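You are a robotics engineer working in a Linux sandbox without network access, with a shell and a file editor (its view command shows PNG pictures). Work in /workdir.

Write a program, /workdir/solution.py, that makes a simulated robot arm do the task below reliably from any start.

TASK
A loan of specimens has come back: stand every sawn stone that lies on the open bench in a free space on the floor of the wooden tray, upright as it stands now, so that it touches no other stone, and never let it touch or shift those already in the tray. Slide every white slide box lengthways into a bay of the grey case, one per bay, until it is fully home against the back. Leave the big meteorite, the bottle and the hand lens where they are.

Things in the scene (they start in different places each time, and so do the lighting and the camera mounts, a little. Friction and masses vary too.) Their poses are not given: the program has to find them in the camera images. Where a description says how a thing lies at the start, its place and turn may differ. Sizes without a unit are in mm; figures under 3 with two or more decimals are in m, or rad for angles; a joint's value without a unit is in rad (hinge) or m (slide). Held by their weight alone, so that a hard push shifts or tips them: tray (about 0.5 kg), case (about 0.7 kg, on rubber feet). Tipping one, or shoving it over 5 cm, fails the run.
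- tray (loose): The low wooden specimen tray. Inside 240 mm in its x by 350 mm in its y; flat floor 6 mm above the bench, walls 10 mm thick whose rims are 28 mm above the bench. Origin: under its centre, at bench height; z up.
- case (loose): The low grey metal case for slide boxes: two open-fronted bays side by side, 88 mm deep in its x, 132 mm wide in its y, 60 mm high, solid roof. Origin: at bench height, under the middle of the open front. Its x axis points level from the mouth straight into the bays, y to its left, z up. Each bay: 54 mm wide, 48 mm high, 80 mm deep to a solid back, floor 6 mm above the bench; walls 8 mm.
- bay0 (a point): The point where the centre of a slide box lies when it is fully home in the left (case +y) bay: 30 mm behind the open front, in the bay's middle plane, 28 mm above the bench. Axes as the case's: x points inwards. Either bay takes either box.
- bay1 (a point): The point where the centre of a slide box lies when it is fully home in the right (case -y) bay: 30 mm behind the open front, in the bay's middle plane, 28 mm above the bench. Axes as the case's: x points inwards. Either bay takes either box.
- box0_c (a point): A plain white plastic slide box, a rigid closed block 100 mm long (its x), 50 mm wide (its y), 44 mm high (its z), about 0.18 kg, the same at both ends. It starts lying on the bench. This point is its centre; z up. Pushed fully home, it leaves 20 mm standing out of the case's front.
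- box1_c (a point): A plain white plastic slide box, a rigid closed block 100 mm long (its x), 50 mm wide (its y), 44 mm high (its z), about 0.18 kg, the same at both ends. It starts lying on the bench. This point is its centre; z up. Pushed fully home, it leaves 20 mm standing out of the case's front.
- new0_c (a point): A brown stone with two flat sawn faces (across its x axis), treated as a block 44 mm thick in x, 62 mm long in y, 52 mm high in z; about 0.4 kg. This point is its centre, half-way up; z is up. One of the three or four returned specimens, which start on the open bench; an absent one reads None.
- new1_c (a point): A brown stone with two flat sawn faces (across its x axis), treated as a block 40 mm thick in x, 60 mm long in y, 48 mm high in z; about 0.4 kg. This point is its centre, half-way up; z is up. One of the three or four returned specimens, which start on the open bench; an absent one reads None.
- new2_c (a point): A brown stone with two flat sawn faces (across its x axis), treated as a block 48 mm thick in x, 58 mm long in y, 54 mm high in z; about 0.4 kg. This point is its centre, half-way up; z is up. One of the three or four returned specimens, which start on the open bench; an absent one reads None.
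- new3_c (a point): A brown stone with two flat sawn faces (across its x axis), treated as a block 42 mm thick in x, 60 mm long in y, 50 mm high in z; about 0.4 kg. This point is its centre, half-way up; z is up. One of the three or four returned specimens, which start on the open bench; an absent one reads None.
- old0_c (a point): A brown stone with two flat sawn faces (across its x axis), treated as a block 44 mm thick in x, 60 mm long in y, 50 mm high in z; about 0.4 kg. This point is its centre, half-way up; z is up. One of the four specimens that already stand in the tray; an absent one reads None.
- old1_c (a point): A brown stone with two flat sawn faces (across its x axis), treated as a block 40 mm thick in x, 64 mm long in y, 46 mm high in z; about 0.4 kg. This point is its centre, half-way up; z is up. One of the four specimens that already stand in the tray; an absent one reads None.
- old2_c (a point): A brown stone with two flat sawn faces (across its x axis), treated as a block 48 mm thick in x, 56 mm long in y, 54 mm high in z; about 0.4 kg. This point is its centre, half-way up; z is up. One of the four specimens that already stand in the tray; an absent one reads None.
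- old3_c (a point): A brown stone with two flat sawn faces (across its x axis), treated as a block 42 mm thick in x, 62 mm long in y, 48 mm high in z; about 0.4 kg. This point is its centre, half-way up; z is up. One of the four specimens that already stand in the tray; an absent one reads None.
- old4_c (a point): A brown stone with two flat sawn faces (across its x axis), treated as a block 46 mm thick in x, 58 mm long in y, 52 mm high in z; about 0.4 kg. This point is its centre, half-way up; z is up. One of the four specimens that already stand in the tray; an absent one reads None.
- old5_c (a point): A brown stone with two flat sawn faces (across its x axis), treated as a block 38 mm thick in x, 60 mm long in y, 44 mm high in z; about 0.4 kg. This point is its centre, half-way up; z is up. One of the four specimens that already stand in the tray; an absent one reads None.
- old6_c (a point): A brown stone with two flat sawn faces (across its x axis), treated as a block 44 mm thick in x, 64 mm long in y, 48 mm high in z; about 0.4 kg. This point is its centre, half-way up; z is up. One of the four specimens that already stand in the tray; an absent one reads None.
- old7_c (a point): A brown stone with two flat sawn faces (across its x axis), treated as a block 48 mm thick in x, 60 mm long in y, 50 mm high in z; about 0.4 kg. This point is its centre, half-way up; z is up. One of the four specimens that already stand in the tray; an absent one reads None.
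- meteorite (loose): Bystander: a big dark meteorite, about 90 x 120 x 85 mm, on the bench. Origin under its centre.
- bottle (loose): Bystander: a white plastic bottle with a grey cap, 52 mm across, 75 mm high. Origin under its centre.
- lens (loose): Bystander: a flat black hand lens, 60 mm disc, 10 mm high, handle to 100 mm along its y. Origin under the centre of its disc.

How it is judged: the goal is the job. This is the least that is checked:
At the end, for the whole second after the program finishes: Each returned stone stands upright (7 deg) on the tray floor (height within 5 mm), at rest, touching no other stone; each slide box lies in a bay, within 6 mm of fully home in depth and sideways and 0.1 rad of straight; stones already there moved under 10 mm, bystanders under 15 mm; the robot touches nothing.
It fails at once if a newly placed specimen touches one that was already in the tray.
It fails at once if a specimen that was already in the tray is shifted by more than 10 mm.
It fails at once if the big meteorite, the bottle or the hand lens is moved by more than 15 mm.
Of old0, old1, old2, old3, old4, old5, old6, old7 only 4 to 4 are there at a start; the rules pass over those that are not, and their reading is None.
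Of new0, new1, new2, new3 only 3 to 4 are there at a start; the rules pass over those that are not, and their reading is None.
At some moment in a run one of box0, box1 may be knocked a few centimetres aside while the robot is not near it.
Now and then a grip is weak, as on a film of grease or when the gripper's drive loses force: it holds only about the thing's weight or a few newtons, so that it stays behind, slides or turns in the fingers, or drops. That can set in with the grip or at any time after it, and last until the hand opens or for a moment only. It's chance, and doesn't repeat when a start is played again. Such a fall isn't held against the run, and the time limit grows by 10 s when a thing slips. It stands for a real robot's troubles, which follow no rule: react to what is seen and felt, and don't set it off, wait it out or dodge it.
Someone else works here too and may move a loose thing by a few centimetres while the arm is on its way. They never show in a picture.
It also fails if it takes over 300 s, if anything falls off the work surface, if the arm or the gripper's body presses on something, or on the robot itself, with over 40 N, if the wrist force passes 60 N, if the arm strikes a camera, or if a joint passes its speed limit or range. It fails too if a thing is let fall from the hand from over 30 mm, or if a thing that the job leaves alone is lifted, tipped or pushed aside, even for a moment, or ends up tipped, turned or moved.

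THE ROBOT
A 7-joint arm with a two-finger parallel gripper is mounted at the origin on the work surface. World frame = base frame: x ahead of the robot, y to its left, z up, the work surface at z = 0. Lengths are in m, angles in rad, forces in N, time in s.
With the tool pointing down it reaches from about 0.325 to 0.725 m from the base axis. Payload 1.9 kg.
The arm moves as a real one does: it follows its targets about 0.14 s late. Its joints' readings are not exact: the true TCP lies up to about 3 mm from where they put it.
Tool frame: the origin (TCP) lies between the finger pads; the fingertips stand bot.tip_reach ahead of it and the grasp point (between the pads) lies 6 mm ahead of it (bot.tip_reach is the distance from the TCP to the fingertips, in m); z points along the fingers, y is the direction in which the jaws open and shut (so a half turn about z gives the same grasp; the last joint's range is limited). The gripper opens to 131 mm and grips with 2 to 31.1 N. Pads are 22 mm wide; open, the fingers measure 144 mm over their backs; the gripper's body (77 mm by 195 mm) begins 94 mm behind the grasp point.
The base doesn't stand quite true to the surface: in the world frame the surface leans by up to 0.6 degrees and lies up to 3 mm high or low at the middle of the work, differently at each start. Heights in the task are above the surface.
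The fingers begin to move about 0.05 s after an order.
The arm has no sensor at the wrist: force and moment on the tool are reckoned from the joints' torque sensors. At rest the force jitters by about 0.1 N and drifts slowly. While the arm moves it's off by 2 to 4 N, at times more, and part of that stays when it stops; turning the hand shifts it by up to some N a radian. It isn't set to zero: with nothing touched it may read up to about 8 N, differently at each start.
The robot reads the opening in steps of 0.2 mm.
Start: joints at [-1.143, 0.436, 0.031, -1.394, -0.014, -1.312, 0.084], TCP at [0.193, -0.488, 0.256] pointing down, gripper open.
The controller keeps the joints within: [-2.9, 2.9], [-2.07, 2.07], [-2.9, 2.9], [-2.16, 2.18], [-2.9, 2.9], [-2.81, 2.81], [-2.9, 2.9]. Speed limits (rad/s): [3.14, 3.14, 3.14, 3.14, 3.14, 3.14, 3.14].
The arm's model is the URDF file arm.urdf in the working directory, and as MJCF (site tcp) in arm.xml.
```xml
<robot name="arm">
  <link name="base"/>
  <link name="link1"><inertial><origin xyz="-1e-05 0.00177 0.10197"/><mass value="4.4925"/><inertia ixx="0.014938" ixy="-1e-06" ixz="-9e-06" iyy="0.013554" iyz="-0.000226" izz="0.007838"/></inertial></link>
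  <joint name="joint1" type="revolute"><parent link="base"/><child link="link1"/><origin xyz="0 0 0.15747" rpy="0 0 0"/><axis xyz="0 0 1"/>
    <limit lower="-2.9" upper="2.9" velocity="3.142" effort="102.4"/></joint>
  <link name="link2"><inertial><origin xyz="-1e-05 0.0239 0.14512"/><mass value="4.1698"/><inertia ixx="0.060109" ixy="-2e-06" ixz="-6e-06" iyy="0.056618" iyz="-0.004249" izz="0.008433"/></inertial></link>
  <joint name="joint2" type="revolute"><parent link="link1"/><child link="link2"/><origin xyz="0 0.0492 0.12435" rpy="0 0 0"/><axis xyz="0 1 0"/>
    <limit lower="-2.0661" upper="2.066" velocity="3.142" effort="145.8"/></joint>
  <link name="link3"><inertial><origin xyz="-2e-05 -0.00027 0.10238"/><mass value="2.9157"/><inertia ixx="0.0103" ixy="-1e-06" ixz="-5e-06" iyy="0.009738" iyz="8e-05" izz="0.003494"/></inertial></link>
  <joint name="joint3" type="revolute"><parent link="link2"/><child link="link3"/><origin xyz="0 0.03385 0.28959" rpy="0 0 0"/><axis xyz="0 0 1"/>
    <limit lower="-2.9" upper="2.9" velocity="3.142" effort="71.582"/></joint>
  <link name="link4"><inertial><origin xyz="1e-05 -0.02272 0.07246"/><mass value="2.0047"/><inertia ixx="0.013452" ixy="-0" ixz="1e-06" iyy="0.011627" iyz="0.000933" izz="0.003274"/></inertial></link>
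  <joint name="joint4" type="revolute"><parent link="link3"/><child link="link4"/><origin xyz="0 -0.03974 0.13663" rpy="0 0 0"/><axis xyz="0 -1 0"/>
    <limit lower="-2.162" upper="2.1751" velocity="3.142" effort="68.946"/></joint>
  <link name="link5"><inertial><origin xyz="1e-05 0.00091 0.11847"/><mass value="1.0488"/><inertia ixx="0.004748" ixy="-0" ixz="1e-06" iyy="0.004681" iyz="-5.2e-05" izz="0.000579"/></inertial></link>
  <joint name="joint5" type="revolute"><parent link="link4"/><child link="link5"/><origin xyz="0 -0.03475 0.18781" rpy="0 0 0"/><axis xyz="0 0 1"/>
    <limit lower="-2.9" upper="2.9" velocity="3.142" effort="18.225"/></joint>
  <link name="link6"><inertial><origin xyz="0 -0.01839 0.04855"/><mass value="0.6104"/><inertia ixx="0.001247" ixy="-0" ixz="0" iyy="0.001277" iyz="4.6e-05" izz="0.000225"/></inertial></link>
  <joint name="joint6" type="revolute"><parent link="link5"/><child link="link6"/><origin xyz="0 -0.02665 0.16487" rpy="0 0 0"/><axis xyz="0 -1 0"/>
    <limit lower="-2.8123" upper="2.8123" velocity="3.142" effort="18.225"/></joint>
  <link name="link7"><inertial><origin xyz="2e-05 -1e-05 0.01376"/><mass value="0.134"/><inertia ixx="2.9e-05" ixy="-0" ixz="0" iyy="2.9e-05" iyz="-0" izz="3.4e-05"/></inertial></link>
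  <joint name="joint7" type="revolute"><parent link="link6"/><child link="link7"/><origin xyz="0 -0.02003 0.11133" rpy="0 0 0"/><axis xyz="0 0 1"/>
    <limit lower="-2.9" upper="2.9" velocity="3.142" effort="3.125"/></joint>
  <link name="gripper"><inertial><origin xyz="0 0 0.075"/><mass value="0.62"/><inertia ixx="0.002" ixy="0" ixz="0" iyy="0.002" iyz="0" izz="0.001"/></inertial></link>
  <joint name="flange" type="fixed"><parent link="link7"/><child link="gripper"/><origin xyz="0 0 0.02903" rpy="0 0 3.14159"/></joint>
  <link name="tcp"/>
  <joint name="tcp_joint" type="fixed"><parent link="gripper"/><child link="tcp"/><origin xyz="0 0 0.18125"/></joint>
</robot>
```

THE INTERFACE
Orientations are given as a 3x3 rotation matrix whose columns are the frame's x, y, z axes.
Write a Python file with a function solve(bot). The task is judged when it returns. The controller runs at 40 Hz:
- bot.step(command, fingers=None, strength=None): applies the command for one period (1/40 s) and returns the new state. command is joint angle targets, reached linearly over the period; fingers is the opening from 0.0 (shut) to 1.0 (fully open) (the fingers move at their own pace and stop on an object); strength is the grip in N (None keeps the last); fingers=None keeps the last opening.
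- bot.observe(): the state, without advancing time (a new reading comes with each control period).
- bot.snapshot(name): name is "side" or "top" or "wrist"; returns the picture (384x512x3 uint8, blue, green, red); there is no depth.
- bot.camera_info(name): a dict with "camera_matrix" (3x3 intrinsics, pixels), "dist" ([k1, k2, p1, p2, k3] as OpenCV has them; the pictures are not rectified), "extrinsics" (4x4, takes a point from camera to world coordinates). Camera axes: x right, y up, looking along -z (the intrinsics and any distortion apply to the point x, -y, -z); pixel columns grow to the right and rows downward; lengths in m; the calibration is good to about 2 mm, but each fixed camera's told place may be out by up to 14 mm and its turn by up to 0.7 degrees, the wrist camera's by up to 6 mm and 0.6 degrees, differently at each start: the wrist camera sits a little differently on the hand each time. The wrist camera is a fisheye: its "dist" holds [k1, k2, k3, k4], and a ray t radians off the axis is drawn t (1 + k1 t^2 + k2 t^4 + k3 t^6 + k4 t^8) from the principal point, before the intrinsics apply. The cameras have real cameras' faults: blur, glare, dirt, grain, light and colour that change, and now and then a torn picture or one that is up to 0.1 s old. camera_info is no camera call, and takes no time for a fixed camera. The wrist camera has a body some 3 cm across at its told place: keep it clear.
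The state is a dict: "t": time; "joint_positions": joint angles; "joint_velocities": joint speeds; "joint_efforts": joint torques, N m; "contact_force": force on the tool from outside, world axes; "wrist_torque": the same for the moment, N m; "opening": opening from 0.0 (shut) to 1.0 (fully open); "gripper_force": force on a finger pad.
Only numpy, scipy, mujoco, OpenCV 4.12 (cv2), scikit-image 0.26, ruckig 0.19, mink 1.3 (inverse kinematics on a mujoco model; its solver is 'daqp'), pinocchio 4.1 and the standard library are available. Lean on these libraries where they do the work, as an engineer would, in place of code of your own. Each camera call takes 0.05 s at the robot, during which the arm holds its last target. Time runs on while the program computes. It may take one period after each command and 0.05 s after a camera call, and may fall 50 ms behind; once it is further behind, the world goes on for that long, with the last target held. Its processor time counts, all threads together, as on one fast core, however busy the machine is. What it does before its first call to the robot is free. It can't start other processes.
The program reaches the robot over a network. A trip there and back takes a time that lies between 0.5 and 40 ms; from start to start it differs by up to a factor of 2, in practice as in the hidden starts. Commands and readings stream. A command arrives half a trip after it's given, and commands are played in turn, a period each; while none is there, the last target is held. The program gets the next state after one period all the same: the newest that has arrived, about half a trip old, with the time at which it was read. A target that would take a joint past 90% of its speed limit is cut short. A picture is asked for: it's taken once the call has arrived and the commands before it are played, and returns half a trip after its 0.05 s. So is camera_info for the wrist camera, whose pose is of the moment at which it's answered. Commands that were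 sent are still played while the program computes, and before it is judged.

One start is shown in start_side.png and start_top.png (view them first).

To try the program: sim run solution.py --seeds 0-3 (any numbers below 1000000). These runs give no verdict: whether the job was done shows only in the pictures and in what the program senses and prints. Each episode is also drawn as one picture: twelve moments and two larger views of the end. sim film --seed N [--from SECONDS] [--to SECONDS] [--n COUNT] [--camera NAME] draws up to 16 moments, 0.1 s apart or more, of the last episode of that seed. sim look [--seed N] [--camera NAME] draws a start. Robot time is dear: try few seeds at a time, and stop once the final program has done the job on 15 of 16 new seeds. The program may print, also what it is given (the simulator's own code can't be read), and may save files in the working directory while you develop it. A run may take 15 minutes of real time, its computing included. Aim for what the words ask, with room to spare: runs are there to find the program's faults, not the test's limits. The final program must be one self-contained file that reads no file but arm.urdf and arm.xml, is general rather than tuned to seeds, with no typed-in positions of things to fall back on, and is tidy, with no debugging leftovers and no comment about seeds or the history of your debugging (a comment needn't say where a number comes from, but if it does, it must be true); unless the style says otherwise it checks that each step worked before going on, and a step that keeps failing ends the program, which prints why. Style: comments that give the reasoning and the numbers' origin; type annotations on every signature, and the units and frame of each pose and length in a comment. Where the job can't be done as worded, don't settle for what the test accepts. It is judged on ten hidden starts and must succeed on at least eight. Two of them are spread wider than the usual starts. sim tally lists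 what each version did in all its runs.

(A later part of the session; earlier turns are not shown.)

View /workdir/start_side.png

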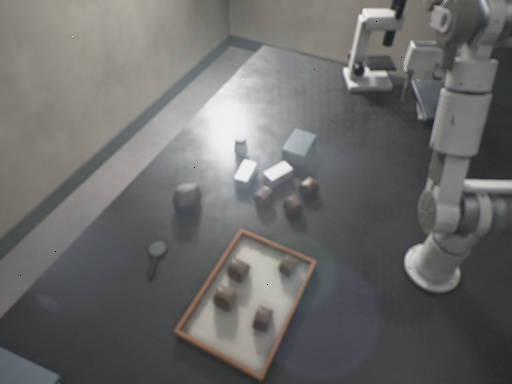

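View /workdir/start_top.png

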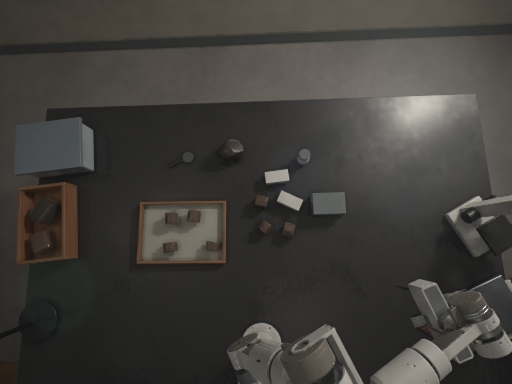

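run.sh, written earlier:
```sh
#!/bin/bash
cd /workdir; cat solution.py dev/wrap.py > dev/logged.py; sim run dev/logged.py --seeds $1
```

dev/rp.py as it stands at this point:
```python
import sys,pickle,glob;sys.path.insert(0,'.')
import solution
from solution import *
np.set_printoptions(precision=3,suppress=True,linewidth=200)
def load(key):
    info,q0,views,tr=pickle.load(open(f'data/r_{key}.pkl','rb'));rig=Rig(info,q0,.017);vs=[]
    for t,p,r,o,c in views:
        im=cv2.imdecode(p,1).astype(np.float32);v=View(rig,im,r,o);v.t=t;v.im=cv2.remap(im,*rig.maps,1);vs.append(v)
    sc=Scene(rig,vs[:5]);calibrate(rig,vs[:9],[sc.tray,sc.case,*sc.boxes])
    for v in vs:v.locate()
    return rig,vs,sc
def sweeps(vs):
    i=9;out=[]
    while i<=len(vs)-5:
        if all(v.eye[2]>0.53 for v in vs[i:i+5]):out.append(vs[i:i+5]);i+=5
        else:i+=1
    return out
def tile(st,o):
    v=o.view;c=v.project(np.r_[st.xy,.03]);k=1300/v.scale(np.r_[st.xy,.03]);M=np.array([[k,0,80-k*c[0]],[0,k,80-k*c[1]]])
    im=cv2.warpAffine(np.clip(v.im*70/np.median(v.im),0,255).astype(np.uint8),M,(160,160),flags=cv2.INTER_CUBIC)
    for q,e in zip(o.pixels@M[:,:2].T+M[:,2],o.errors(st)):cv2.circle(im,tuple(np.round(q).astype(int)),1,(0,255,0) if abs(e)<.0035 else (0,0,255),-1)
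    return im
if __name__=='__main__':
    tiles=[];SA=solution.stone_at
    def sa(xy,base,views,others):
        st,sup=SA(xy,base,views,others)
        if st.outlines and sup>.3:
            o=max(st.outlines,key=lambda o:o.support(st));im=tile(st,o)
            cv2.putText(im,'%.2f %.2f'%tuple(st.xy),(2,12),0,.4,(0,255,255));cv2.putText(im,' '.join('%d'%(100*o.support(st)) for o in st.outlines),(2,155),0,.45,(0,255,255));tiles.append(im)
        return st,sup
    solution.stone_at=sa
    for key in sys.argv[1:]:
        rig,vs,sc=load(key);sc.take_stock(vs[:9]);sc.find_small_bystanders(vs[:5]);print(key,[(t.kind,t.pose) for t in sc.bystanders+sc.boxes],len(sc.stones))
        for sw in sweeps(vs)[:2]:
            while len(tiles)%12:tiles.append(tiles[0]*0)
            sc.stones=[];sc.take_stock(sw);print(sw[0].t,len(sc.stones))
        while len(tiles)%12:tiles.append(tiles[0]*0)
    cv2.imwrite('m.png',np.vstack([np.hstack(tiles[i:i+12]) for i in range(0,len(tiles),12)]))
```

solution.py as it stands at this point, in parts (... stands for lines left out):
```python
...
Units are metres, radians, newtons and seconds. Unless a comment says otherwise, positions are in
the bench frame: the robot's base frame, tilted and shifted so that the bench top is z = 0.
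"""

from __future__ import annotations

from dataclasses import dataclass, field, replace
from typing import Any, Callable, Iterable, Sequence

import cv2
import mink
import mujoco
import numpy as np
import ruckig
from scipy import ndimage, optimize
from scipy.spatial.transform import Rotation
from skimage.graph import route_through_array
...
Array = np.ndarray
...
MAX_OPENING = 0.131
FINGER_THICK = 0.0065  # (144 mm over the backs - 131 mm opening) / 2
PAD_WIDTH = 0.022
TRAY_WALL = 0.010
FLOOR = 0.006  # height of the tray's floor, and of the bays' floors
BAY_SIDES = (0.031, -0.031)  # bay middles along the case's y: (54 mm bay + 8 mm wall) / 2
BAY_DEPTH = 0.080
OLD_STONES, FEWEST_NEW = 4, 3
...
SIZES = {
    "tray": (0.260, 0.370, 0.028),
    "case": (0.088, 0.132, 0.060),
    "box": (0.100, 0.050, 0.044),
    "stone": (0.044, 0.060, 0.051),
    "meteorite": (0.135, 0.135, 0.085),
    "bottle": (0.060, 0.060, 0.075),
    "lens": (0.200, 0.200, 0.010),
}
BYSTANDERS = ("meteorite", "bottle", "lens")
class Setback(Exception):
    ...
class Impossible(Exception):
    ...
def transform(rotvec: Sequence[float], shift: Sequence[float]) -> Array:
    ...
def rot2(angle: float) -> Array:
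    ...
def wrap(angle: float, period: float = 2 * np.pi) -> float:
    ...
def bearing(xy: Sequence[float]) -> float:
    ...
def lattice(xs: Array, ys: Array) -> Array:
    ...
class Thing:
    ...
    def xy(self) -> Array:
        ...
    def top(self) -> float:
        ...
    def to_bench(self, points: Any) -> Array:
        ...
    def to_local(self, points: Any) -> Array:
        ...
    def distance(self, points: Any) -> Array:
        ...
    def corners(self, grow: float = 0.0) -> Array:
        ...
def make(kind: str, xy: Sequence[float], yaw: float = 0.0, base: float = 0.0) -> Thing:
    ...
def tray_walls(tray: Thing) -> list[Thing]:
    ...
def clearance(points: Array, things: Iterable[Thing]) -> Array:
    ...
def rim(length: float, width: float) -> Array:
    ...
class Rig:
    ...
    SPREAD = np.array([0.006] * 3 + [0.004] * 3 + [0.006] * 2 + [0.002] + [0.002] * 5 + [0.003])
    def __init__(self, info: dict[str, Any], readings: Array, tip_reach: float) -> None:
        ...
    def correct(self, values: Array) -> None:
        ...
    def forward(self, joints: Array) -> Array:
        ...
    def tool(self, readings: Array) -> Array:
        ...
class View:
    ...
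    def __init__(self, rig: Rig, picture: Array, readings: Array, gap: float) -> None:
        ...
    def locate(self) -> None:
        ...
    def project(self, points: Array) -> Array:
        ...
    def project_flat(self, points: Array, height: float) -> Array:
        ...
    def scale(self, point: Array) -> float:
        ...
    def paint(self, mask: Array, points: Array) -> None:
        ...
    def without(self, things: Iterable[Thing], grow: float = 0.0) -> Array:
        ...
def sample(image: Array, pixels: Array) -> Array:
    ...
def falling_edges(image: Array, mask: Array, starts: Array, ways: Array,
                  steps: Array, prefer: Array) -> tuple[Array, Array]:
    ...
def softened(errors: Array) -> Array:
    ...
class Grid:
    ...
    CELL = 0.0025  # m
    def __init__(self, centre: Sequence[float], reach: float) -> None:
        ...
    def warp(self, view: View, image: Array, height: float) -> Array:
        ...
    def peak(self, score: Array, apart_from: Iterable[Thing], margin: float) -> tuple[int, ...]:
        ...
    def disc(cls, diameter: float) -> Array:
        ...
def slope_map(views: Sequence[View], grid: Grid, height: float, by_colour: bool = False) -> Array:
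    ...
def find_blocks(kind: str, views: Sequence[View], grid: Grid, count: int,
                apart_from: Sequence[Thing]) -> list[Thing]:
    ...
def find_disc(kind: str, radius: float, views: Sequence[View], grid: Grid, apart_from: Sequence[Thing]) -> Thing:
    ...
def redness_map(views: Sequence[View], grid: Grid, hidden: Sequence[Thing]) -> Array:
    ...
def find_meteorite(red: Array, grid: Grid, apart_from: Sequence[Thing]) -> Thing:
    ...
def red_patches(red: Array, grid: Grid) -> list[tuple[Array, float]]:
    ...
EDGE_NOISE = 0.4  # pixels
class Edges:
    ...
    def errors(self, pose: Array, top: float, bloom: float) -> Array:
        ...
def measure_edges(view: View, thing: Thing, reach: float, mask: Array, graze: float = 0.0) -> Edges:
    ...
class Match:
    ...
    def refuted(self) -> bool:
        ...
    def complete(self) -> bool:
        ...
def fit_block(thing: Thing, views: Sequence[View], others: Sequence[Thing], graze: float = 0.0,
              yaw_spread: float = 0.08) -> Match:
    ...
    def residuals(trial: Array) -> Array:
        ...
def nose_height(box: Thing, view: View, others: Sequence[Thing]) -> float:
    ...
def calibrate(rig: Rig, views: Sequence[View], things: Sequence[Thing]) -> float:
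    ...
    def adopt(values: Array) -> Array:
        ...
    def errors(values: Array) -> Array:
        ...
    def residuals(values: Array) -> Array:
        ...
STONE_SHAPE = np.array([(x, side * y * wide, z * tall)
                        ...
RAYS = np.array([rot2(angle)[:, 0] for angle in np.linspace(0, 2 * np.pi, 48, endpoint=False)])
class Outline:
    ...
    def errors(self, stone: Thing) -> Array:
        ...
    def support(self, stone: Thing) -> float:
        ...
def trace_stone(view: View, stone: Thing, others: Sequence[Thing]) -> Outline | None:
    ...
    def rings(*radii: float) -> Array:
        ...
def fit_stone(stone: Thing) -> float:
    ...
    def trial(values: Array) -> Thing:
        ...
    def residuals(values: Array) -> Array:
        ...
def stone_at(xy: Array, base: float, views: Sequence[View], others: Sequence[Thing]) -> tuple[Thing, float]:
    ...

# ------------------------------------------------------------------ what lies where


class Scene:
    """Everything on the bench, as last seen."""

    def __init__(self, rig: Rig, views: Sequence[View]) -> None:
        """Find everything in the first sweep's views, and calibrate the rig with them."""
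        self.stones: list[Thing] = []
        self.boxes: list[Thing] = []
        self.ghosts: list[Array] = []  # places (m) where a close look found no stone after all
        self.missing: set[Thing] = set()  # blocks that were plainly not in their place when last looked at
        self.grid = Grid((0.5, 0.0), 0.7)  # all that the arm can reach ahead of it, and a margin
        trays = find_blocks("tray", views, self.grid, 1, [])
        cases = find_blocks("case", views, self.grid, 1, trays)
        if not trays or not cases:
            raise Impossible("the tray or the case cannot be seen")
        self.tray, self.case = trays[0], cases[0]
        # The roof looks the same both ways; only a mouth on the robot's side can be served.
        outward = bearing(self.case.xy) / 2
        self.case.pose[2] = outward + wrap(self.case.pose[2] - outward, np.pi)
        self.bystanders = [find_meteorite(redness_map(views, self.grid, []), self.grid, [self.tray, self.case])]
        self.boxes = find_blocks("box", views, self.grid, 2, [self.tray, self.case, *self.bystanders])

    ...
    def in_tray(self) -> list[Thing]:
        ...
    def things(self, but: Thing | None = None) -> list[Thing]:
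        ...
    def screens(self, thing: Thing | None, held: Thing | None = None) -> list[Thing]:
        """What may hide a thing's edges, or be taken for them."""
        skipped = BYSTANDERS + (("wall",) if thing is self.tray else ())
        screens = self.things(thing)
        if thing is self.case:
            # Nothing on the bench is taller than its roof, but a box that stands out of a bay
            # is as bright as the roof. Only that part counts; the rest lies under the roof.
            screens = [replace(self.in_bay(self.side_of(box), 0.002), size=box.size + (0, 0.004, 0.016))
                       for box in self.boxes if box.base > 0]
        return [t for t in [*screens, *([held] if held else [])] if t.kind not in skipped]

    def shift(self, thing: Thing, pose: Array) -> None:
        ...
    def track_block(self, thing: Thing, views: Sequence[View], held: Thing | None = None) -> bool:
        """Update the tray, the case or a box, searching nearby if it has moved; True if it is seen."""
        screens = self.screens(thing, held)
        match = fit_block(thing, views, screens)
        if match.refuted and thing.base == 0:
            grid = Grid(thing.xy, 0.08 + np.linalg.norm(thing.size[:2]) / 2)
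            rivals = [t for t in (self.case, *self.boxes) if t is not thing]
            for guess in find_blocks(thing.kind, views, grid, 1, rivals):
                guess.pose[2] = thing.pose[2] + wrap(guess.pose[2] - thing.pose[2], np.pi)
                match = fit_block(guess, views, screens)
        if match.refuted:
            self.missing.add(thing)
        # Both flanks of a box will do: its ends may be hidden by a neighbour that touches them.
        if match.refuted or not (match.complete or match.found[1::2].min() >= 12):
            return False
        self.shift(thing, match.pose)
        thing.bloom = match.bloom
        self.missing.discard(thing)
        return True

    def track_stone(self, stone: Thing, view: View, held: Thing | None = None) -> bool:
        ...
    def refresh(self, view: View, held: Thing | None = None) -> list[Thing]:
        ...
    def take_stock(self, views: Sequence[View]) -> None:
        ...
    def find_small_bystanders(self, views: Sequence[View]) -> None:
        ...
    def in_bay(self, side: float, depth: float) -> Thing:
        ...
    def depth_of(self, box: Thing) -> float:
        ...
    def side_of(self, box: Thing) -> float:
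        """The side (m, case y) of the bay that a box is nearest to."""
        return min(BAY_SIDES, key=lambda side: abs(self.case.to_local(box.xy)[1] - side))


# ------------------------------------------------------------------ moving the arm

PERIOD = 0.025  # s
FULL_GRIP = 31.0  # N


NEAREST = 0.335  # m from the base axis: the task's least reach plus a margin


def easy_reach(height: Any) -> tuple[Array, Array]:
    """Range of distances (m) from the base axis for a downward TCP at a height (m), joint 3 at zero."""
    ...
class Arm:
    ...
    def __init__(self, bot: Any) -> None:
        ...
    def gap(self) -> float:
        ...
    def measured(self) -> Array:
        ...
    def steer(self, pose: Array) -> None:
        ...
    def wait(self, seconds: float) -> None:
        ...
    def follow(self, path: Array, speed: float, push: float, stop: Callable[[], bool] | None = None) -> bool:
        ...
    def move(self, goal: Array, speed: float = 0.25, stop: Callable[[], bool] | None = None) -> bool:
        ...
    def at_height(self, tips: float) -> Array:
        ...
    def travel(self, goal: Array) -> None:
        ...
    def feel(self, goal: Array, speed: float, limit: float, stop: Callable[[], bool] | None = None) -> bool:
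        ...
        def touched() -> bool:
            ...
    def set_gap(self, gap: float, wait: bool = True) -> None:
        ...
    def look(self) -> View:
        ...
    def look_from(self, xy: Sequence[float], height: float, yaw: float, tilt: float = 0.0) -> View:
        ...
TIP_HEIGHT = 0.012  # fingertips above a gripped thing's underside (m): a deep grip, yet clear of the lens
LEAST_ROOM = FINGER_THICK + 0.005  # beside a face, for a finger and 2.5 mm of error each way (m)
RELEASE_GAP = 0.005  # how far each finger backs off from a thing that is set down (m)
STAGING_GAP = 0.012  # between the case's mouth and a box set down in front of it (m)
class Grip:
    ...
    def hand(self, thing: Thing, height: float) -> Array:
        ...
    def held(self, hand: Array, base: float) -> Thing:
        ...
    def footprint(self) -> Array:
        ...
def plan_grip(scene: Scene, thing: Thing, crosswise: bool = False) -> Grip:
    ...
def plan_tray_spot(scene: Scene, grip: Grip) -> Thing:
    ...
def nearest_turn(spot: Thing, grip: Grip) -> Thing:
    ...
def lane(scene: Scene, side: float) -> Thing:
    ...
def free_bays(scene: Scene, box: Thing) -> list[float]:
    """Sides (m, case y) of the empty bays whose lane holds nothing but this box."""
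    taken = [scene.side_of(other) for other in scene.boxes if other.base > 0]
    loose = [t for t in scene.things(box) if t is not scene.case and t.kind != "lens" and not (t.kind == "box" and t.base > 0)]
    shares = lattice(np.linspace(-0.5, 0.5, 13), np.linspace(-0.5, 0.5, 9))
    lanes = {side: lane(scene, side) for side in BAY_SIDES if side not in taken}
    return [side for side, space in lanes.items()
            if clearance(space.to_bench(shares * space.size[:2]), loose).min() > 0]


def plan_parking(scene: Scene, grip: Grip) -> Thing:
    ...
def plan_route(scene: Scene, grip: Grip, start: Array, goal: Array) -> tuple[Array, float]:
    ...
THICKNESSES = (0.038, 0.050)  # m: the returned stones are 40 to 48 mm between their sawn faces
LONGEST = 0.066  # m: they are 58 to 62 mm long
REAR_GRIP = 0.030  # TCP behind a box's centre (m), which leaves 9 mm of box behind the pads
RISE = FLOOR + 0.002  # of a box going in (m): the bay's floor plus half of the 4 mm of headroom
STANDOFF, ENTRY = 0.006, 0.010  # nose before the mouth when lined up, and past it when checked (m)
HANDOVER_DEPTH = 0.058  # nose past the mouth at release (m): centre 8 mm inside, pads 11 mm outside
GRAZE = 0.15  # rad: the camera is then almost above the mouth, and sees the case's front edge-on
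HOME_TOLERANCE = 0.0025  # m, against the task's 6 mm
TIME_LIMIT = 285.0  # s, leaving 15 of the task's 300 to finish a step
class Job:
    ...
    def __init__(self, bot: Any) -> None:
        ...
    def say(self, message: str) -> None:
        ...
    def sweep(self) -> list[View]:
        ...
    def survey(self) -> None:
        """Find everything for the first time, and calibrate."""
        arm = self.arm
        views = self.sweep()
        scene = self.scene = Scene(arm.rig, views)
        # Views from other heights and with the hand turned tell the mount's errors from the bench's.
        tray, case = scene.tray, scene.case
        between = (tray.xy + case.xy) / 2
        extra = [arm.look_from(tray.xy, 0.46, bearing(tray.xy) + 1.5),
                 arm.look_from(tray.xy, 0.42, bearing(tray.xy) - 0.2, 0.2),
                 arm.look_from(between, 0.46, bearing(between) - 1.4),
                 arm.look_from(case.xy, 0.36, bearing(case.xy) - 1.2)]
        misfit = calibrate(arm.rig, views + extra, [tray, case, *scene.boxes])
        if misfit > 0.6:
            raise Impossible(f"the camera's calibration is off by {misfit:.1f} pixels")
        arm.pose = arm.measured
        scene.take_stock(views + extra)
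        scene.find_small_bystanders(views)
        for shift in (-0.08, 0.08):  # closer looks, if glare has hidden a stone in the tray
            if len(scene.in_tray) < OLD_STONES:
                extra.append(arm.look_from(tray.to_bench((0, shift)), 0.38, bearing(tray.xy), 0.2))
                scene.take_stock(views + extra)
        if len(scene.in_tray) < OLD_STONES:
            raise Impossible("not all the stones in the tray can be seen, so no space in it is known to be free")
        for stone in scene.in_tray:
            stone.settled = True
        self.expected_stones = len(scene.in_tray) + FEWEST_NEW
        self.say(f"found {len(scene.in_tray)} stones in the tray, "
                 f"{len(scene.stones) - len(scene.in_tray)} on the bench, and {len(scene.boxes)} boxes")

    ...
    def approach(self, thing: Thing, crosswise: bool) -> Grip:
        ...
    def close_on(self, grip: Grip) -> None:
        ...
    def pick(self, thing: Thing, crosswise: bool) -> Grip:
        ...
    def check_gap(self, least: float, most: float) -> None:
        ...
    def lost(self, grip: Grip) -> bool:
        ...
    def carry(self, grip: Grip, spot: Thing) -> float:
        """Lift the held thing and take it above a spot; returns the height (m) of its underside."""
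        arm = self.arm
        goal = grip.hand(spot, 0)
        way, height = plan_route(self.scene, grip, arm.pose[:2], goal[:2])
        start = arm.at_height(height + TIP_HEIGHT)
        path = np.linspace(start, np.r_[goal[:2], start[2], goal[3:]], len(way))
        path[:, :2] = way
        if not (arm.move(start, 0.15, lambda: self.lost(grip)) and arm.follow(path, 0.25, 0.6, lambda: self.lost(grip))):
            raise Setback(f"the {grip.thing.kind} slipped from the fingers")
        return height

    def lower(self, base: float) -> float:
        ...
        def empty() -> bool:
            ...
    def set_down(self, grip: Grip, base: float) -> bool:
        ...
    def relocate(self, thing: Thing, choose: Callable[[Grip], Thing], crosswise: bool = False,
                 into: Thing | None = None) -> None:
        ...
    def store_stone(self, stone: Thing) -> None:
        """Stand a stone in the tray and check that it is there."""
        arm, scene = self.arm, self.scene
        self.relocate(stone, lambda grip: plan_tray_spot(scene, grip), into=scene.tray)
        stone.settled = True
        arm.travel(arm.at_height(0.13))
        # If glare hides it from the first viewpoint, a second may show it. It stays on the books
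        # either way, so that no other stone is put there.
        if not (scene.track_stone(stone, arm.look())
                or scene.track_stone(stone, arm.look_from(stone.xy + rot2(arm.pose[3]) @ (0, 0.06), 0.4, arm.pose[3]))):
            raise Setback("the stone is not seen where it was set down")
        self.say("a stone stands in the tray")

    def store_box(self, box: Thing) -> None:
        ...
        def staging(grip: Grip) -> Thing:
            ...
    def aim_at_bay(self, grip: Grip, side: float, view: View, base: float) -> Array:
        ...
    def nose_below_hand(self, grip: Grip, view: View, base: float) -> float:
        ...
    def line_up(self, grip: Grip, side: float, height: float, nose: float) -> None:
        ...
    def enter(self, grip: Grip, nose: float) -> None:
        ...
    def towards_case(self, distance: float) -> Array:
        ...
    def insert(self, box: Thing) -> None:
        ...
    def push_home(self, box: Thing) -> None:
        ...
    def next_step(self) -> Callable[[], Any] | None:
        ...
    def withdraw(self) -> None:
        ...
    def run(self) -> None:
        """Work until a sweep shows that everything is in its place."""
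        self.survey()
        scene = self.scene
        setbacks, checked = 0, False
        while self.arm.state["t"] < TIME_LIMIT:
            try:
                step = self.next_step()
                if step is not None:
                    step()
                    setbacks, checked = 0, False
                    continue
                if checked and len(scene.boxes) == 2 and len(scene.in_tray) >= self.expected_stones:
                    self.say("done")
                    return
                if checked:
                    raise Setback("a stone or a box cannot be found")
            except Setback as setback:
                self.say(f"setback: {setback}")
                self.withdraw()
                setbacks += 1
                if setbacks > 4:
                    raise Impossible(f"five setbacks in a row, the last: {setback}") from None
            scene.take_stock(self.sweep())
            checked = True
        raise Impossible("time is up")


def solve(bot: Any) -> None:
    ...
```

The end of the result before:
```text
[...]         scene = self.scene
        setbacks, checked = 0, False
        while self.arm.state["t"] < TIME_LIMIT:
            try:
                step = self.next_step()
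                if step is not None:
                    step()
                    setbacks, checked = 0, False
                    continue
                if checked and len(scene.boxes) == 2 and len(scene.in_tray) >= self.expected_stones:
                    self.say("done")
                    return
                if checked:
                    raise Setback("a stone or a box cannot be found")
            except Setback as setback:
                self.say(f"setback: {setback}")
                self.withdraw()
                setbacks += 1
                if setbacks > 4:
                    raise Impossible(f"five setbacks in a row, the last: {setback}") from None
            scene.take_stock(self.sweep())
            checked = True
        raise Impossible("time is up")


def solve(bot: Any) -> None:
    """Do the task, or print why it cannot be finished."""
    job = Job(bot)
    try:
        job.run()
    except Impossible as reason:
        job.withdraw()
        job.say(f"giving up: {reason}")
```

```bash
cd /workdir; python - <<'E'
s=open('solution.py').read()
def rep(a,b,n=1):
    global s
    assert s.count(a)>=1,a
    s=s.replace(a,b)
rep('''    def __init__(self, rig: Rig, views: Sequence[View]) -> None:
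        """Find everything in the first sweep's views, and calibrate the rig with them."""''','''    def __init__(self, views: Sequence[View]) -> None:
        """Roughly find the tray, the case, the meteorite and the boxes in the first sweep's views."""''')
rep("Scene(arm.rig, views)","Scene(views)")
rep('''            # Nothing on the bench is taller than its roof, but a box that stands out of a bay
            # is as bright as the roof. Only that part counts; the rest lies under the roof.
''','''            # Stones and boxes are too low to hide its roof, but a box that stands out of a bay is
            # as bright as the roof. So the strip in front of each filled bay is left out.
''')
rep('''            self.missing.add(thing)
''','''            self.missing.add(thing)
        elif match.found.sum() >= 12:
            self.missing.discard(thing)
''')
rep('''        thing.bloom = match.bloom
        self.missing.discard(thing)
''','''        thing.bloom = match.bloom
''')
rep('''FULL_GRIP = 31.0  # N


NEAREST''','''FULL_GRIP = 31.0  # N
NEAREST''')
rep('''        if not (scene.track_stone(stone, arm.look())
                or scene.track_stone(stone, arm.look_from(stone.xy + rot2(arm.pose[3]) @ (0, 0.06), 0.4, arm.pose[3]))):
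''','''        beside = stone.xy + rot2(arm.pose[3]) @ (0, 0.06)
        if not (scene.track_stone(stone, arm.look())
                or scene.track_stone(stone, arm.look_from(beside, 0.4, arm.pose[3]))):
''')
rep('''        if not (arm.move(start, 0.15, lambda: self.lost(grip)) and arm.follow(path, 0.25, 0.6, lambda: self.lost(grip))):
''','''        lost = partial(self.lost, grip)
        if not (arm.move(start, 0.15, lost) and arm.follow(path, 0.25, 0.6, lost)):
''')
rep("from typing import","from functools import partial\nfrom typing import")
rep('''    loose = [t for t in scene.things(box) if t is not scene.case and t.kind != "lens" and not (t.kind == "box" and t.base > 0)]
''','''    loose = [t for t in scene.things(box) if t.base == 0 and t.kind not in ("case", "lens")]
''')
rep('''            scene.take_stock(self.sweep())
''','''            # The first picture is from right here, where a thing that slipped will lie.
            scene.take_stock([self.arm.look(), *self.sweep()])
''')
rep('''            if stone in scene''','''''') if 0 else None
open('solution.py','w').write(s)
E
sed -i 's/Scene(rig,vs/Scene(vs/' dev/rp.py
awk 'length>120{print FILENAME": "FNR}' solution.py; wc -l solution.py
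python - <<'E'
s=open('/workdir/dev/wrap.py').read()
s=s.replace("    class B:",'''    NB=Job.nose_below_hand
    def nb(self,*a):
        r=NB(self,*a);print('        nose %.2f'%(r*1000));return r
    Job.nose_below_hand=nb
    class B:''')
open('/workdir/dev/wrap.py','w').write(s)
E
./run.sh 1-2 | grep -v -e 'stands in'
```

```text
1562 solution.py
seed 1: ran (139.15 s, 3.52 s of it while the program computed)
  peaks (forces smoothed over 0.04 s; joint_speed as a share of its limit): {'wrist_N': 7.16, 'joint_speed': 0.66}; upsets: ['box1 knocked at 44.7 s']
  printed:
    key 404970
      17.5 s  found 4 stones in the tray, 3 on the bench, and 2 boxes
    [ 2.111   1.6579 -2.7425  2.8279 -1.6329  1.0341  1.7574  3.5365  0.1757 -0.0856 -0.1777 -0.2749 -0.7522 -1.0357  1.2453]
            spot clearance 65 r 0.486 room 30
            spot clearance 36 r 0.417 room 30
            spot clearance 33 r 0.378 room 30
      65.8 s  the stone had slid 5 mm in the fingers
            jump box 70.1 [-26.1294  41.6306  -7.8652]
            nose -14.30
            nose -14.01
            nose -14.03
      98.4 s  a box is home, 79.9 mm deep
            nose -14.48
            nose -14.36
            nose -14.45
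     128.7 s  a box is home, 79.8 mm deep
     137.4 s  done
seed 2: ran (169.13 s, 4.65 s of it while the program computed)
  peaks (forces smoothed over 0.04 s; joint_speed as a share of its limit): {'wrist_N': 6.78, 'joint_speed': 0.68}; upsets: ['box1 knocked at 63.0 s', 'new0 was moved 19 mm at 81.8 s']
  printed:
    key 411200
      17.1 s  found 4 stones in the tray, 4 on the bench, and 2 boxes
    [ -1.6845  -2.649  -11.4642  -2.0315  -3.9477  -0.2988   5.2546   1.3319  -0.6343   0.5081   0.4062  -0.011   -1.2524  -0.4951  -0.6936]
            spot clearance 30 r 0.586 room 30
            spot clearance 22 r 0.568 room 30
            spot clearance 30 r 0.436 room 30
      71.5 s  setback: the stone is not seen where it was set down
            spot clearance 21 r 0.373 room 30
            nose -12.23
            nose -12.17
            nose -12.13
     128.1 s  a box is home, 80.4 mm deep
            nose -12.64
            nose -12.61
            nose -13.03
     158.9 s  a box is home, 80.4 mm deep
     167.4 s  done
seed 1 drawn, picture: /workdir/pics/film_35_1.png
seed 2 drawn, picture: /workdir/pics/film_35_2.png
2 run
```

```bash
cd /workdir; grep -n -e '^def ' -e '^class ' -e '    def ' solution.py | awk -F'(' '{print $1}' | awk '{print $NF}' | sort | uniq -d; python -m pyflakes solution.py 2>&1 | head -3; sed -n '/    def feel(self/,/    def lost(self/p' solution.py
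```

```text
__init__
errors
residuals
solution.py:1338:9: local variable 'arm' is assigned to but never used
    def feel(self, goal: Array, speed: float, limit: float, stop: Callable[[], bool] | None = None) -> bool:
        """Move slowly (m/s) to a hand pose; stop and return True if it meets a force (N)."""
        way = goal[:3] - self.pose[:3]
        way /= np.linalg.norm(way) + 1e-9
        forces = [-way @ self.state["contact_force"]]

        def touched() -> bool:
            # Joint friction offsets the reading by some newtons until the arm has run steadily
            # for a moment, so only a rise above the recent level counts; 12 N counts at any time.
            forces.append(-way @ self.state["contact_force"])
            now = np.mean(forces[-2:])
            rise = now - np.median(forces[max(14, len(forces) - 36):-6]) if len(forces) > 23 else 0.0
            return rise > limit or now - forces[0] > 12 or (stop is not None and stop())

        if self.move(goal, speed, touched):
            for _ in range(8):  # the arm is still catching up
                self.wait(PERIOD)
                if touched():
                    break
            else:
                return False
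        self.steer(np.r_[self.pose[:3] + way * (way @ (self.measured[:3] - self.pose[:3])), self.pose[3:]])
        self.wait(0.15)
        return True

    def set_gap(self, gap: float, wait: bool = True) -> None:
        """Order a gap (m) between the pads, and wait until the fingers get there or are stopped."""
        self.opening = float(np.clip(gap / MAX_OPENING, 0, 1))
        gaps = [self.gap]
        while wait and len(gaps) < 60 and (len(gaps) < 10 or np.ptp(gaps[-4:]) > 0.0003):
            self.wait(PERIOD)
            gaps.append(self.gap)

    def look(self) -> View:
        """Let the arm come to rest and take a picture."""
        self.wait(0.25)
        for _ in range(20):
            if np.abs(self.state["joint_velocities"]).max() < 0.012:
                break
            self.wait(PERIOD)
        self.wait(0.1)  # a picture may be this old
        # The median of three frames, brought to one brightness, removes a torn one and some grain.
        frames = [self.bot.snapshot("wrist").astype(np.float32) for _ in range(3)]
        levels = np.array([frame.mean() for frame in frames]) + 1e-3
        a, b, c = (frame * float(np.median(levels) / level) for frame, level in zip(frames, levels))
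        picture = np.maximum(np.minimum(a, b), np.minimum(np.maximum(a, b), c))
        self.wait(PERIOD)
        return View(self.rig, picture, np.array(self.state["joint_positions"]), self.gap)

    def look_from(self, xy: Sequence[float], height: float, yaw: float, tilt: float = 0.0) -> View:
        """Take a picture from above a bench point (m), at a height (m), yaw and tilt (rad)."""
        offset = Rotation.from_euler("ZYX", (yaw, -tilt, np.pi)).apply(self.rig.mount[:3, 3])
        self.travel(np.r_[np.append(xy, height) - offset, yaw, tilt])
        return self.look()


# ------------------------------------------------------------------ planning

TIP_HEIGHT = 0.012  # fingertips above a gripped thing's underside (m): a deep grip, yet clear of the lens
LEAST_ROOM = FINGER_THICK + 0.005  # beside a face, for a finger and 2.5 mm of error each way (m)
RELEASE_GAP = 0.005  # how far each finger backs off from a thing that is set down (m)
STAGING_GAP = 0.012  # between the case's mouth and a box set down in front of it (m)


@dataclass
class Grip:
    """A way to take hold of a thing."""

    thing: Thing
    axis: int  # the thing's axis along which the jaws shut
    offset: Array  # the TCP in the thing's frame (2, m)
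    turn: float  # hand yaw less the thing's yaw (rad)
    room: float = 0.0  # free space beside the tighter of the two faces (m)

    def hand(self, thing: Thing, height: float) -> Array:
        """The hand pose, with the TCP at a height (m), that holds a thing lying like this one."""
        xy = thing.to_bench(self.offset)
        return np.r_[xy, height, bearing(xy) + wrap(thing.pose[2] + self.turn - bearing(xy)), 0.0]

    def held(self, hand: Array, base: float) -> Thing:
        """The thing as it is when the hand has a pose and its underside a height (m)."""
        yaw = hand[3] - self.turn
        return replace(self.thing, pose=np.append(hand[:2] - rot2(yaw) @ self.offset, yaw), base=base, outlines=[])

    def footprint(self) -> Array:
        """Points (N x 2, m, thing's frame) round the thing and the fingers as they let go."""
        fingers = np.full(2, PAD_WIDTH + 0.004)
        fingers[self.axis] = self.thing.size[self.axis] + 2 * (RELEASE_GAP + FINGER_THICK)
        return np.vstack([rim(*self.thing.size[:2]), rim(*fingers)[[0, 4, 11, 15]] + self.offset])


def plan_grip(scene: Scene, thing: Thing, crosswise: bool = False) -> Grip:
    """The roomiest grip on a stone's sawn faces or a box's flanks, or crosswise to that."""
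    axis = int((thing.kind == "box") != crosswise)
    across, along = np.eye(2)[axis], np.eye(2)[1 - axis]
    obstacles = [t for t in scene.things(thing) if t.top > thing.base + TIP_HEIGHT]
    steps = np.arange(0.001, 0.031, 0.001)
    strip = np.linspace(-1, 1, 5) * (PAD_WIDTH / 2 + 0.004)
    slack = thing.size[1 - axis] / 2 - PAD_WIDTH  # keeps the pads well on the faces
    grips = []
    for slide in np.linspace(-slack, slack, 9):
        points = (np.array([-1, 1])[:, None, None, None] * (thing.size[axis] / 2 + steps)[:, None, None] * across
                  + (strip + slide)[:, None] * along)
        free = (clearance(thing.to_bench(points), obstacles) > 0).all(axis=(0, 2))
        reachable = NEAREST < np.linalg.norm(thing.to_bench(slide * along)) < easy_reach(0.1)[1]
        room = 0.001 * np.cumprod(free).sum() * reachable
        # Of the two equal grips, take the one with the camera on the far side from the robot.
        turn = bearing(thing.xy) + wrap(thing.pose[2] + bearing(along) - bearing(thing.xy), np.pi) - thing.pose[2]
        grips.append(Grip(thing, axis, slide * along, turn, float(room)))
    # Off-centre grips are a last resort: the thing would turn in a weak grip.
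    return max(grips, key=lambda grip: min(grip.room, LEAST_ROOM + 0.003) - 0.1 * np.linalg.norm(grip.offset))


def plan_tray_spot(scene: Scene, grip: Grip) -> Thing:
    """A place in the tray for a held stone, as widely spaced as leaves room for those to come."""
    tray = scene.tray
    inner = tray.size[:2] / 2 - TRAY_WALL
    local = lattice(*(np.arange(-half + 0.03, half - 0.029, 0.005) for half in inner)).reshape(-1, 2)
    centres = tray.to_bench(local)
    centres = centres[np.linalg.norm(centres, axis=1) < easy_reach(0.1)[1]]
    yaws = np.repeat(tray.pose[2] + np.array([0, np.pi / 2]), len(centres))
    shapes = np.concatenate([centres[:, None] + grip.footprint() @ rot2(yaw).T for yaw in np.unique(yaws)])
    centres = np.tile(centres, (2, 1))
    # Stones in the tray count as larger than the largest, and square enough to cover a wrong axis.
    bulk = np.array([0.056, 0.064, 0.054])
    standing = [replace(stone, size=bulk) for stone in scene.in_tray]
    from_walls = (inner - np.abs(tray.to_local(shapes))).min(axis=(1, 2))
    from_stones = np.minimum(clearance(shapes, standing).min(axis=1), clearance(centres, standing))
    # Nearness to the base counts as lack of room, so the cramped arm poses are used last.
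    room = np.minimum(from_stones, 0.6 * (np.linalg.norm(centres, axis=1) - NEAREST) + 0.006)
    # Filling the far side first means that no later stone has to pass over an earlier one.
    remoteness = np.linalg.norm(centres - scene.case.xy, axis=1)
    waiting = 1 + sum(stone.base == 0 for stone in scene.stones)
    for wanted in range(waiting, 0, -1):
        for spacing in (0.030, 0.024, 0.019, 0.015, 0.012, 0.009, 0.006):
            options = np.flatnonzero((room > spacing) & (from_walls > max(0.007, spacing / 2)))
            spots = []
            while len(options) and len(spots) < wanted:
                best = options[np.argmax(remoteness[options])]
                spots.append(replace(grip.thing, pose=np.append(centres[best], yaws[best]), base=FLOOR))
                options = options[spots[-1].distance(shapes[options]).min(axis=1) > spacing]
                options = options[spots[-1].distance(centres[options]) > spacing]
            if len(spots) == wanted:
                return nearest_turn(spots[0], grip)
    raise Impossible("there is no free space left in the tray")


def nearest_turn(spot: Thing, grip: Grip) -> Thing:
    """The spot or its half turn, whichever has the camera on the far side from the robot."""
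    radial = bearing(spot.xy) - grip.turn
    return replace(spot, pose=np.append(spot.xy, radial + wrap(spot.pose[2] - radial, np.pi)))


def lane(scene: Scene, side: float) -> Thing:
    """The bench space that box and fingers need in front of the bay at a side (m, case y)."""
    box = scene.in_bay(side, -STAGING_GAP)
    return replace(box, size=box.size + (0.016, 2 * (RELEASE_GAP + FINGER_THICK) + 0.012, 0))


def free_bays(scene: Scene, box: Thing) -> list[float]:
    """Sides (m, case y) of the empty bays whose lane holds nothing but this box."""
    taken = [scene.side_of(other) for other in scene.boxes if other.base > 0]
    loose = [t for t in scene.things(box) if t.base == 0 and t.kind not in ("case", "lens")]
    shares = lattice(np.linspace(-0.5, 0.5, 13), np.linspace(-0.5, 0.5, 9))
    lanes = {side: lane(scene, side) for side in BAY_SIDES if side not in taken}
    return [side for side, space in lanes.items()
            if clearance(space.to_bench(shares * space.size[:2]), loose).min() > 0]


def plan_parking(scene: Scene, grip: Grip) -> Thing:
    """The nearest open place on the bench for a held thing, clear of the case's lanes."""
    obstacles = [scene.tray, *scene.things(), *(lane(scene, side) for side in BAY_SIDES)]
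    points = scene.grid.points[::4, ::4].reshape(-1, 2)
    radius = np.linalg.norm(points, axis=1)
    points = points[(radius > 0.42) & (radius < 0.68) & (points[:, 0] > 0.25)]  # easy reach, within the sweep
    room = clearance(points, obstacles) - np.linalg.norm(grip.footprint(), axis=1).max()
    best = np.argmax(10 * np.minimum(room, 0.025) - np.linalg.norm(points - grip.thing.xy, axis=1) / 5)
    if room[best] < 0.008:
        raise Impossible("there is no open place on the bench to put a thing aside")
    yaw = bearing(points[best]) - grip.turn
    return replace(grip.thing, pose=np.append(points[best], yaw), base=0.0)


def plan_route(scene: Scene, grip: Grip, start: Array, goal: Array) -> tuple[Array, float]:
    """A way (N x 2, m) for the TCP between bench points (m), and the height (m) to carry at.

    The way goes round other things where it can, so that a thing that slips hits none of them.
    """
    radius = np.linalg.norm(rim(*grip.thing.size[:2]) - grip.offset, axis=1).max()
    points = scene.grid.points[::4, ::4]
    near, far = easy_reach(0.1)
    span = np.linalg.norm(points, axis=-1)
    cost = 1 + 5000 * np.abs(span - np.clip(span, near, far))
    for thing in scene.things() + ([scene.tray] if grip.thing.kind == "box" else []):
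        weight = 60 if thing.base > 0 or thing.kind in BYSTANDERS else 4 if thing.kind == "wall" else 12
        cost += weight * np.clip((radius + 0.02 - thing.distance(points)) / radius, 0, 1) ** 2
    ends = [np.unravel_index(np.argmin(np.linalg.norm(points - end, axis=-1)), cost.shape) for end in (start, goal)]
    cells = np.array(route_through_array(cost, *ends)[0])
    way = np.vstack([start, points[cells[1:-1, 0], cells[1:-1, 1]], goal])
    # Smoothing between mirrored copies rounds the corners and keeps both ends in place.
    mirrored = np.vstack([2 * start - way[:0:-1], way, 2 * goal - way[-2::-1]])
    way = ndimage.gaussian_filter1d(mirrored, min(2.5, (len(way) - 1) / 5), axis=0)[len(way) - 1:2 * len(way) - 1]
    # Anything loose may have been moved into the way unseen, so the load always clears the case,
    # the tallest thing but for two bystanders.
    tops = [t.top for t in scene.bystanders if t.distance(way).min() < radius + 0.01]
    return way, max([scene.case.top, *tops]) + 0.010


# ------------------------------------------------------------------ the job

THICKNESSES = (0.038, 0.050)  # m: the returned stones are 40 to 48 mm between their sawn faces
LONGEST = 0.066  # m: they are 58 to 62 mm long
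REAR_GRIP = 0.030  # TCP behind a box's centre (m), which leaves 9 mm of box behind the pads
RISE = FLOOR + 0.002  # of a box going in (m): the bay's floor plus half of the 4 mm of headroom
STANDOFF, ENTRY = 0.006, 0.010  # nose before the mouth when lined up, and past it when checked (m)
HANDOVER_DEPTH = 0.058  # nose past the mouth at release (m): centre 8 mm inside, pads 11 mm outside
GRAZE = 0.15  # rad: the camera is then almost above the mouth, and sees the case's front edge-on
HOME_TOLERANCE = 0.0025  # m, against the task's 6 mm
TIME_LIMIT = 285.0  # s, leaving 15 of the task's 300 to finish a step


class Job:
    """The task, one checked step after another."""

    def __init__(self, bot: Any) -> None:
        self.arm = Arm(bot)
        self.expected_stones = OLD_STONES + FEWEST_NEW  # how many must be in the tray at the end

    def say(self, message: str) -> None:
        """Print a line of progress."""
        print(f"{self.arm.state['t']:6.1f} s  {message}")

    # ---- looking

    def sweep(self) -> list[View]:
        """Pictures of the whole reachable arc, starting at its nearer end."""
        bearings = np.linspace(-0.8, 0.7, 5)
        if bearing(self.arm.pose[:2]) > 0:
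            bearings = bearings[::-1]
        # The tilt makes up for the camera's own, so that it looks straight down.
        return [self.arm.look_from(0.57 * rot2(angle)[:, 0], 0.56, angle, 0.3) for angle in bearings]

    def survey(self) -> None:
        """Find everything for the first time, and calibrate."""
        arm = self.arm
        views = self.sweep()
        scene = self.scene = Scene(views)
        # Views from other heights and with the hand turned tell the mount's errors from the bench's.
        tray, case = scene.tray, scene.case
        between = (tray.xy + case.xy) / 2
        extra = [arm.look_from(tray.xy, 0.46, bearing(tray.xy) + 1.5),
                 arm.look_from(tray.xy, 0.42, bearing(tray.xy) - 0.2, 0.2),
                 arm.look_from(between, 0.46, bearing(between) - 1.4),
                 arm.look_from(case.xy, 0.36, bearing(case.xy) - 1.2)]
        misfit = calibrate(arm.rig, views + extra, [tray, case, *scene.boxes])
        if misfit > 0.6:
            raise Impossible(f"the camera's calibration is off by {misfit:.1f} pixels")
        arm.pose = arm.measured
        scene.take_stock(views + extra)
        scene.find_small_bystanders(views)
        for shift in (-0.08, 0.08):  # closer looks, if glare has hidden a stone in the tray
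            if len(scene.in_tray) < OLD_STONES:
                extra.append(arm.look_from(tray.to_bench((0, shift)), 0.38, bearing(tray.xy), 0.2))
                scene.take_stock(views + extra)
        if len(scene.in_tray) < OLD_STONES:
            raise Impossible("not all the stones in the tray can be seen, so no space in it is known to be free")
        for stone in scene.in_tray:
            stone.settled = True
        self.expected_stones = len(scene.in_tray) + FEWEST_NEW
        self.say(f"found {len(scene.in_tray)} stones in the tray, "
                 f"{len(scene.stones) - len(scene.in_tray)} on the bench, and {len(scene.boxes)} boxes")

    # ---- handling

    def approach(self, thing: Thing, crosswise: bool) -> Grip:
        """Measure a thing from close by and return the grip to use, the hand hovering over it."""
        arm, scene = self.arm, self.scene
        grip = plan_grip(scene, thing, crosswise)
        scene.refresh(arm.look_from(thing.xy, 0.33, grip.hand(thing, 0)[3]))
        # The last look is from just above the grip, in case the thing was moved meanwhile. Glare
        # depends on the viewpoint, so each further look is from a little to one side.
        for aside in ((0, 0), (0, 0.03), (-0.03, -0.03), (0.03, 0)):
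            if thing.outlines:
                fit_stone(thing)
            aim = plan_grip(scene, thing, crosswise).hand(thing, 0)
            arm.travel(aim + np.r_[rot2(aim[3]) @ aside, 0, 0, 0])
            if thing not in scene.refresh(arm.look()):
                continue
            if thing.outlines:
                fit_stone(thing)
            grip = plan_grip(scene, thing, crosswise)
            goal = grip.hand(thing, 0)
            if np.linalg.norm(goal[:2] - aim[:2]) < 0.012 and abs(wrap(goal[3] - aim[3], np.pi)) < 0.3:
                grip.turn += np.pi * np.round((aim[3] - goal[3]) / np.pi)  # keep the hand's half turn
                return grip
        if thing.kind == "stone":
            scene.ghosts.append(thing.xy)
        raise Setback(f"the {thing.kind} is not where it was")

    def close_on(self, grip: Grip) -> None:
        """Lower the fingers round a thing and shut them."""
        arm, thing = self.arm, grip.thing
        if grip.room < LEAST_ROOM - 0.002:
            raise Setback(f"there is no room for the fingers beside the {thing.kind}")
        goal = grip.hand(thing, thing.base + TIP_HEIGHT + arm.rig.tip_reach)
        gap = thing.size[grip.axis] + grip.room - FINGER_THICK  # each finger mid-way in its room
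        arm.set_gap(gap, wait=False)
        arm.move(np.r_[goal[:2], arm.pose[2], goal[3:]])
        arm.set_gap(gap)
        arm.move(arm.at_height(thing.top + 0.03))
        if arm.feel(goal, 0.04, 5.0):
            raise Setback(f"a finger landed on something beside the {thing.kind}")
        thing.outlines = []  # the fingers may turn it
        arm.set_gap(0.0)

    def pick(self, thing: Thing, crosswise: bool) -> Grip:
        """Take hold of a thing and strike it off the scene."""
        arm, scene = self.arm, self.scene
        grip = self.approach(thing, crosswise)
        self.close_on(grip)
        if thing.kind == "stone" and not crosswise and THICKNESSES[1] < arm.gap < LONGEST:
            self.say("that is the stone's length: turning the hand to its sawn faces")
            thing.pose = grip.held(arm.measured, thing.base).pose + (0, 0, np.pi / 2)
            arm.set_gap(arm.gap + RELEASE_GAP)
            grip = plan_grip(scene, thing)
            arm.travel(grip.hand(thing, 0))
            self.close_on(grip)
        width = thing.size[grip.axis]
        if thing.kind == "box":
            self.check_gap(width - 0.002, width + 0.002)
        else:
            self.check_gap(*((THICKNESSES[0], LONGEST) if crosswise else THICKNESSES))
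        thing.size[grip.axis] = arm.gap
        (scene.boxes if thing.kind == "box" else scene.stones).remove(thing)
        return grip

    def check_gap(self, least: float, most: float) -> None:
        """Check that the shut fingers have stopped between two gaps (m)."""
        if not least < self.arm.gap < most:
            raise Setback(f"the fingers stopped at {self.arm.gap * 1000:.0f} mm, which is not the thing's width")

    def lost(self, grip: Grip) -> bool:
```

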